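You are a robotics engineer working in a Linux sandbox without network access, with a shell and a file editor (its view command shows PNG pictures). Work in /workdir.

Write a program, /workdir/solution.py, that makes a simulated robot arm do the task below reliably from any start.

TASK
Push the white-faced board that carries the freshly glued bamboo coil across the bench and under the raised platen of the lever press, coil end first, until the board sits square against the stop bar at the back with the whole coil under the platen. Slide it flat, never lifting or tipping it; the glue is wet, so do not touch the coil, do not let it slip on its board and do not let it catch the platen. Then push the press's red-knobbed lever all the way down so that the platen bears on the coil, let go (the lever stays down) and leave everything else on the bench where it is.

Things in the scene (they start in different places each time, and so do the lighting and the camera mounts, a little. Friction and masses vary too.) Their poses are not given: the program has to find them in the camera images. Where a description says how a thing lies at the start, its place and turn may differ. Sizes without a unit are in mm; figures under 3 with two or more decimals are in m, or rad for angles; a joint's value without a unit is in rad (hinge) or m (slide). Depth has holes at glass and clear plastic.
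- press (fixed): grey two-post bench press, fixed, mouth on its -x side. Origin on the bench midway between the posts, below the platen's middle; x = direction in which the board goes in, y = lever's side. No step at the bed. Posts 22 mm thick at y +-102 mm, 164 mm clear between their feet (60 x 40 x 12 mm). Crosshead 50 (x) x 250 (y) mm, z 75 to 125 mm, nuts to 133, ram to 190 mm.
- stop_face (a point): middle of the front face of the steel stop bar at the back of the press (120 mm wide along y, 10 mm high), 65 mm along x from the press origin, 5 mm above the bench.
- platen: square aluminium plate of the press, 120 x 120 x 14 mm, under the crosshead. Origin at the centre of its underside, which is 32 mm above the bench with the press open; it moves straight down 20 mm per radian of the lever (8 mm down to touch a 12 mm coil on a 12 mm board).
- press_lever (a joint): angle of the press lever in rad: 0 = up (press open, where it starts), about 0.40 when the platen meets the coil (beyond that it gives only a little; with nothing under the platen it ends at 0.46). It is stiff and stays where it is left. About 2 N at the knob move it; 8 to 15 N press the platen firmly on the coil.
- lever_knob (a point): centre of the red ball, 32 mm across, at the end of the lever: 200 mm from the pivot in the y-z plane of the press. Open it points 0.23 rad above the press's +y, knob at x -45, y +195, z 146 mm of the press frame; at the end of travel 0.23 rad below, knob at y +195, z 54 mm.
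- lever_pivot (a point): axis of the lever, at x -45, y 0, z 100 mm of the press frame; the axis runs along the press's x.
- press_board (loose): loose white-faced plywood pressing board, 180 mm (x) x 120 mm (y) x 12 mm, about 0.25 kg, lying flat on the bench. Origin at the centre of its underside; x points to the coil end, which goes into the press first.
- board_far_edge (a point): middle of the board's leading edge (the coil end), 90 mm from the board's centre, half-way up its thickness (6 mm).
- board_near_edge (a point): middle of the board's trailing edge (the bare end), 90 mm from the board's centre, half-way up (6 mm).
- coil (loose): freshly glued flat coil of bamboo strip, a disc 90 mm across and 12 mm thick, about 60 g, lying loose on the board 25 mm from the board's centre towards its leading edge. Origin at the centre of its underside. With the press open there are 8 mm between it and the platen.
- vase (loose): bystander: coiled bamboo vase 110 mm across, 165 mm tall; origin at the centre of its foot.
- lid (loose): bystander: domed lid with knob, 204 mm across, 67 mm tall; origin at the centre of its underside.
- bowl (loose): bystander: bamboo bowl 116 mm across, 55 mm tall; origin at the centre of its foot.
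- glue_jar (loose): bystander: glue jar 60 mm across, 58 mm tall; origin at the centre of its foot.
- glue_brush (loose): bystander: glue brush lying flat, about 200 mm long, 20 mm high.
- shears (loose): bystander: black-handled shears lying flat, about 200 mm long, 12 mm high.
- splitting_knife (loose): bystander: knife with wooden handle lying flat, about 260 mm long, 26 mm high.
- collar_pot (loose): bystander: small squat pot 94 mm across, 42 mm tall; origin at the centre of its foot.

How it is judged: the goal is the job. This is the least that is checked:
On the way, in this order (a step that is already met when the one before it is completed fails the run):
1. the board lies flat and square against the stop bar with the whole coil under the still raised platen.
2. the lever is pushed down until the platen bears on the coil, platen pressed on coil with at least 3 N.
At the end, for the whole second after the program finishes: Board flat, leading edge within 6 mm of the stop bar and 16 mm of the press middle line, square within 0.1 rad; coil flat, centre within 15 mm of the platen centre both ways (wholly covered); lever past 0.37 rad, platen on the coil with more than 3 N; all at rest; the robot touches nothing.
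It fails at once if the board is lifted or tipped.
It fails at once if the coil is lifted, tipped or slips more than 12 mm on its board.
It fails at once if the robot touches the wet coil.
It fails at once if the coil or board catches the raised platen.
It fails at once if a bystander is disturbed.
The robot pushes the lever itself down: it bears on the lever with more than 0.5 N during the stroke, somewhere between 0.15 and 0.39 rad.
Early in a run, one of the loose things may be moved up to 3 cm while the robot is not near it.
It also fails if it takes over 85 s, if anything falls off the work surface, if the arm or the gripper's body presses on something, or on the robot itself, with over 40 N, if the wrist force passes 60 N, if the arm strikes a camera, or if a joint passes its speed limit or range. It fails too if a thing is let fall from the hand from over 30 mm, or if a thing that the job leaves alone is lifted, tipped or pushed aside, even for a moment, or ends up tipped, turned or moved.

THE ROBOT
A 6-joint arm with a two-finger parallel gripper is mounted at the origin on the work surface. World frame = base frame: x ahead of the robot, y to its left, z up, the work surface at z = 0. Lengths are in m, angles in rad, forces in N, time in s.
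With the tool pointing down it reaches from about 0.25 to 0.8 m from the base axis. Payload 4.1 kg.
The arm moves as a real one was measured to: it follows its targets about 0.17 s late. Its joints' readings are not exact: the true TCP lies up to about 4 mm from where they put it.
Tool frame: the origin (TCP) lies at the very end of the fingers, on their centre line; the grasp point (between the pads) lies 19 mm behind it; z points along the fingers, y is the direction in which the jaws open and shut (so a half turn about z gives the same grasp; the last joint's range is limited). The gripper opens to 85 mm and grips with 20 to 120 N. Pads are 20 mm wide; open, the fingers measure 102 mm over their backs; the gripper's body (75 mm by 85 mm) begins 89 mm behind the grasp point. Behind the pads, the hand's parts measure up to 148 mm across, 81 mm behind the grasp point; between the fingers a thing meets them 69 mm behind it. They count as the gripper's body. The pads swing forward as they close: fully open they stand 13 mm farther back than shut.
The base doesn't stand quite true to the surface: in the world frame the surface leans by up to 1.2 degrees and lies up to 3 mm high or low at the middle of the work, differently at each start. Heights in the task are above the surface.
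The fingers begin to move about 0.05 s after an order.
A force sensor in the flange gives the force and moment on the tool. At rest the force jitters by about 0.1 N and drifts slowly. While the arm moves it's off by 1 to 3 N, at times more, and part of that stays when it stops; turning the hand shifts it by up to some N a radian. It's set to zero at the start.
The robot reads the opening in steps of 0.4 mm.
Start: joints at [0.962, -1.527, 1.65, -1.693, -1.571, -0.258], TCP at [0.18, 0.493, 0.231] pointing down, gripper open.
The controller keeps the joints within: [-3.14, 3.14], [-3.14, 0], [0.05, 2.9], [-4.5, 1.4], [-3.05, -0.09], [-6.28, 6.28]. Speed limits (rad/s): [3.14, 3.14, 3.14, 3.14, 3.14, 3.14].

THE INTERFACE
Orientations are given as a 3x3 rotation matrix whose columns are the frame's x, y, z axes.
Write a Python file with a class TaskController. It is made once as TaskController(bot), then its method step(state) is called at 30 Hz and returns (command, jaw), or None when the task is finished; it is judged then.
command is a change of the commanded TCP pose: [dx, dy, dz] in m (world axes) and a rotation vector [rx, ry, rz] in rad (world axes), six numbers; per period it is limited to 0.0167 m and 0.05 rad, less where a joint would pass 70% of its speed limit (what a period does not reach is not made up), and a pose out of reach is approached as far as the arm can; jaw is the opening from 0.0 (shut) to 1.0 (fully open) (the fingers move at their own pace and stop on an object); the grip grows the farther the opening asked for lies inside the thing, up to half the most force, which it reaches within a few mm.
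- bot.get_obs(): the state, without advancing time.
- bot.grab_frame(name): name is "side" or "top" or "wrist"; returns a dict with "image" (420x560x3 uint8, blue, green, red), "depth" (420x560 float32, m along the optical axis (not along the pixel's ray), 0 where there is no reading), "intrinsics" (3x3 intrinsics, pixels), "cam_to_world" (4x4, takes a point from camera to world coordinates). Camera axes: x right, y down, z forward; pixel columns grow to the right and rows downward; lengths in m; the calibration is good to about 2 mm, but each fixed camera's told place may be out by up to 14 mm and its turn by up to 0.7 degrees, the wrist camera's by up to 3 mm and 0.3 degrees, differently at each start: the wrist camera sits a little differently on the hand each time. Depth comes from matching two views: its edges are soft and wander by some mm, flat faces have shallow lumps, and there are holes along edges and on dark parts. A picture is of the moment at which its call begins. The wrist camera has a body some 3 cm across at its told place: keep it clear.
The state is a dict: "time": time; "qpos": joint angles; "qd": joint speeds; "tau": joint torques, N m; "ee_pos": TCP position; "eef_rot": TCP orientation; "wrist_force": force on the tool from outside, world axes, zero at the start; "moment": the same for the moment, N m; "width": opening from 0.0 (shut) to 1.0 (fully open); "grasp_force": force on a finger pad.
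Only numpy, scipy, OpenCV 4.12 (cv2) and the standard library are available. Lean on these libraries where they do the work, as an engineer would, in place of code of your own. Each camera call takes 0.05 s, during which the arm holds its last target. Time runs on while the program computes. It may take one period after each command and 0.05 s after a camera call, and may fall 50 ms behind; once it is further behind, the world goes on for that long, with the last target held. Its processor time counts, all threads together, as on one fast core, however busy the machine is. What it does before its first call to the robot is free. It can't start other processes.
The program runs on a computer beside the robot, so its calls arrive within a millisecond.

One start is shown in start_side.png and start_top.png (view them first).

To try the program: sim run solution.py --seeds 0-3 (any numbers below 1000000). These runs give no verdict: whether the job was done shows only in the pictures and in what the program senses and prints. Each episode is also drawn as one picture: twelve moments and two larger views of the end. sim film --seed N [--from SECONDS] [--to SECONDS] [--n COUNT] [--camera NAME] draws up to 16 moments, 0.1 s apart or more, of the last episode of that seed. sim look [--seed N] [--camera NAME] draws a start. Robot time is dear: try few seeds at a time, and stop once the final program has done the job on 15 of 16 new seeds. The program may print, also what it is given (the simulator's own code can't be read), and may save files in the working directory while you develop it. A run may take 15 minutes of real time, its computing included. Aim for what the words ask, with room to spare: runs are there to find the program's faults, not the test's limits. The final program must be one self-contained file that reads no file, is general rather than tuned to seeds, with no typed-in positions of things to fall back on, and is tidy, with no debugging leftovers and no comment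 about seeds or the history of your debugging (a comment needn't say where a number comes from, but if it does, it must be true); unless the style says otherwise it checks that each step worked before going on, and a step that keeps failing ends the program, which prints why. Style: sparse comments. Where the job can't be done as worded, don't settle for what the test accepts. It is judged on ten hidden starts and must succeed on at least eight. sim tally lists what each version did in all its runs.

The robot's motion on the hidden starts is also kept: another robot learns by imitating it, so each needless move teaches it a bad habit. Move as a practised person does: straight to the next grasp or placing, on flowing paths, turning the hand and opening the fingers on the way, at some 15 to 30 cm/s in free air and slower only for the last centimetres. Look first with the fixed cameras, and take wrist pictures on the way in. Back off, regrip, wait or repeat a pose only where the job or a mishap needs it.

View /workdir/start_side.png

View /workdir/start_top.png

```bash
cd /workdir; ls -la; sim --help; sim run --help; sim look --help; sim film --help; nproc; python3 -c "import matplotlib; print(matplotlib.__version__)"
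```

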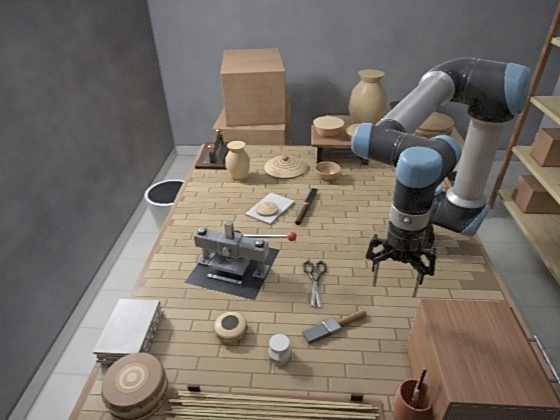

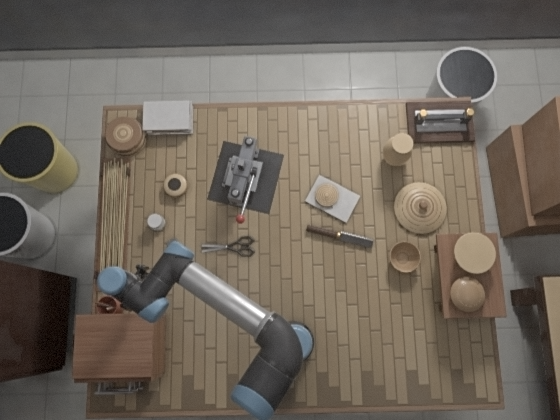

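```text
total 644
drwxr-xr-x  3 agent agent   4096 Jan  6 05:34 .
drwxr-xr-x 23 root  root    4096 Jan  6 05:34 ..
drwxr-xr-x  2 agent agent   4096 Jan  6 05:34 pics
-rw-r--r--  1 agent agent 339679 Jan  1  1970 start_side.png
-rw-r--r--  1 agent agent 303809 Jan  1  1970 start_top.png
usage: sim [-h] {run,look,film,tally} ...

positional arguments:
  {run,look,film,tally}

options:
  -h, --help            show this help message and exit
usage: sim run [-h] [--seeds SEEDS] [--film] program

positional arguments:
  program

options:
  -h, --help     show this help message and exit
  --seeds SEEDS
  --film
usage: sim look [-h] [--seed SEED] [--camera CAMERA]

options:
  -h, --help       show this help message and exit
  --seed SEED
  --camera CAMERA
usage: sim film [-h] [--seed SEED] [--from START] [--to STOP] [--n N]
                [--camera CAMERA]

options:
  -h, --help       show this help message and exit
  --seed SEED
  --from START
  --to STOP
  --n N
  --camera CAMERA
4
Traceback (most recent call last):
  File "<string>", line 1, in <module>
    import matplotlib; print(matplotlib.__version__)
    ^^^^^^^^^^^^^^^^^
ModuleNotFoundError: No module named 'matplotlib'
```

```bash
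cd /workdir; mkdir -p data; cat > cap.py <<'E'
import numpy as np, pickle, os, glob
class TaskController:
    def __init__(s, bot):
        s.bot=bot
    def step(s, st):
        d={n:s.bot.grab_frame(n) for n in ("top","side","wrist")}
        d['st']=st
        k=len(glob.glob('/workdir/data/s*.pkl'))
        h=abs(hash(d['top']['cam_to_world'].tobytes()))%100000
        pickle.dump(d,open('/workdir/data/s%d.pkl'%h,'wb'))
        print(h, os.getcwd())
        np.set_printoptions(precision=4,suppress=True)
        print(st)
        for n in ("top","side","wrist"): print(n,d[n]['intrinsics'],d[n]['cam_to_world'])
        return None
E
time sim run cap.py --seeds 0; ls data pics; sim tally
```

```text
seed 0: ran (1.45 s)
  peaks (forces smoothed over 0.04 s; joint_speed as a share of its limit): {'wrist_N': 0.03, 'joint_speed': 0.0}
  printed:
    42986 /workdir
    {'time': 0.0, 'qpos': array([ 0.9619, -1.5271,  1.6496, -1.6932, -1.5708, -0.2581]), 'qd': array([ 0.0007, -0.0005, -0.0018, -0.0007, -0.0015,  0.    ]), 'tau': array([ -0.0127, -25.1076, -22.9351,  -2.5241,  -0.0185,   0.0097]), 'ee_pos': array([0.1804, 0.493 , 0.2311]), 'eef_rot': array([[ 0.3436,  0.9391, -0.0001],
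           [ 0.9391, -0.3436, -0.0001],
           [-0.0001, -0.    , -1.    ]]), 'wrist_force': array([0., 0., 0.]), 'moment': array([-0.0001, -0.0011,  0.0007]), 'grasp_force': 0.0, 'width': 1.002096018735363}
    top [[532.6194   0.     281.5155]
     [  0.     532.6194 203.2656]
     [  0.       0.       1.    ]] [[-0.0233 -0.9769  0.2125  0.0746]
     [-0.9996  0.0257  0.0087 -0.0181]
     [-0.0139 -0.2122 -0.9771  2.0248]
     [ 0.      0.      0.      1.    ]]
    side [[396.5862   0.     278.0903]
     [  0.     396.5862 212.5041]
     [  0.       0.       1.    ]] [[-0.9948 -0.0761  0.067   0.3957]
     [-0.0991  0.5888 -0.8022  1.1136]
     [ 0.0215 -0.8047 -0.5933  0.9207]
     [ 0.      0.      0.      1.    ]]
    wrist [[360.1831   0.     283.0125]
     [  0.     360.1831 205.5289]
     [  0.       0.       1.    ]] [[ 0.9392 -0.3342 -0.0791  0.1937]
     [-0.3435 -0.9147 -0.2128  0.5586]
     [-0.0012  0.227  -0.9739  0.4199]
     [ 0.      0.      0.      1.    ]]
1 run
data:
s42986.pkl

pics:
version 1, cap.py: 1 runs, on seeds 0; peak wrist force 0 N, highest fall 0 mm, largest shift of a thing to be left alone 0 mm
The program as it stands hasn't run.

real	0m4.651s
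user	0m0.030s
sys	0m0.004s
```

```bash
cd /workdir; sed -i '/print(st)/d;/intrinsics/d' cap.py; sim run cap.py --seeds 1-9 | grep -E "seed|workdir"; ls pics; cat > show.py <<'E'
import pickle,glob,cv2,numpy as np,os
fs=sorted(glob.glob('data/s*.pkl'),key=os.path.getmtime)
for i,f in enumerate(fs): os.rename(f,'data/start%d.pkl'%i)
T=[];S=[]
for i in range(10):
    d=pickle.load(open('data/start%d.pkl'%i,'rb'))
    T.append(cv2.resize(d['top']['image'][90:330,90:490],None,fx=1.6,fy=1.6,interpolation=cv2.INTER_CUBIC))
    S.append(cv2.resize(d['side']['image'][130:370,100:500],None,fx=1.6,fy=1.6,interpolation=cv2.INTER_CUBIC))
for n,L in(('T',T),('S',S)):
    cv2.imwrite(n+'.png',np.vstack([np.hstack(L[i*3:i*3+3]) for i in range(3)]))
E
python3 show.py
```

View /workdir/T.png

View /workdir/S.png

```text
seed 1: ran (1.45 s)
    19320 /workdir
seed 2: ran (1.45 s)
    4608 /workdir
seed 3: ran (1.45 s)
    38000 /workdir
seed 4: ran (1.45 s)
    7364 /workdir
seed 5: ran (1.45 s)
    47322 /workdir
seed 6: ran (1.45 s)
    37349 /workdir
seed 7: ran (1.45 s)
    37364 /workdir
seed 8: ran (1.45 s)
    77327 /workdir
seed 9: ran (1.45 s)
    97025 /workdir
```

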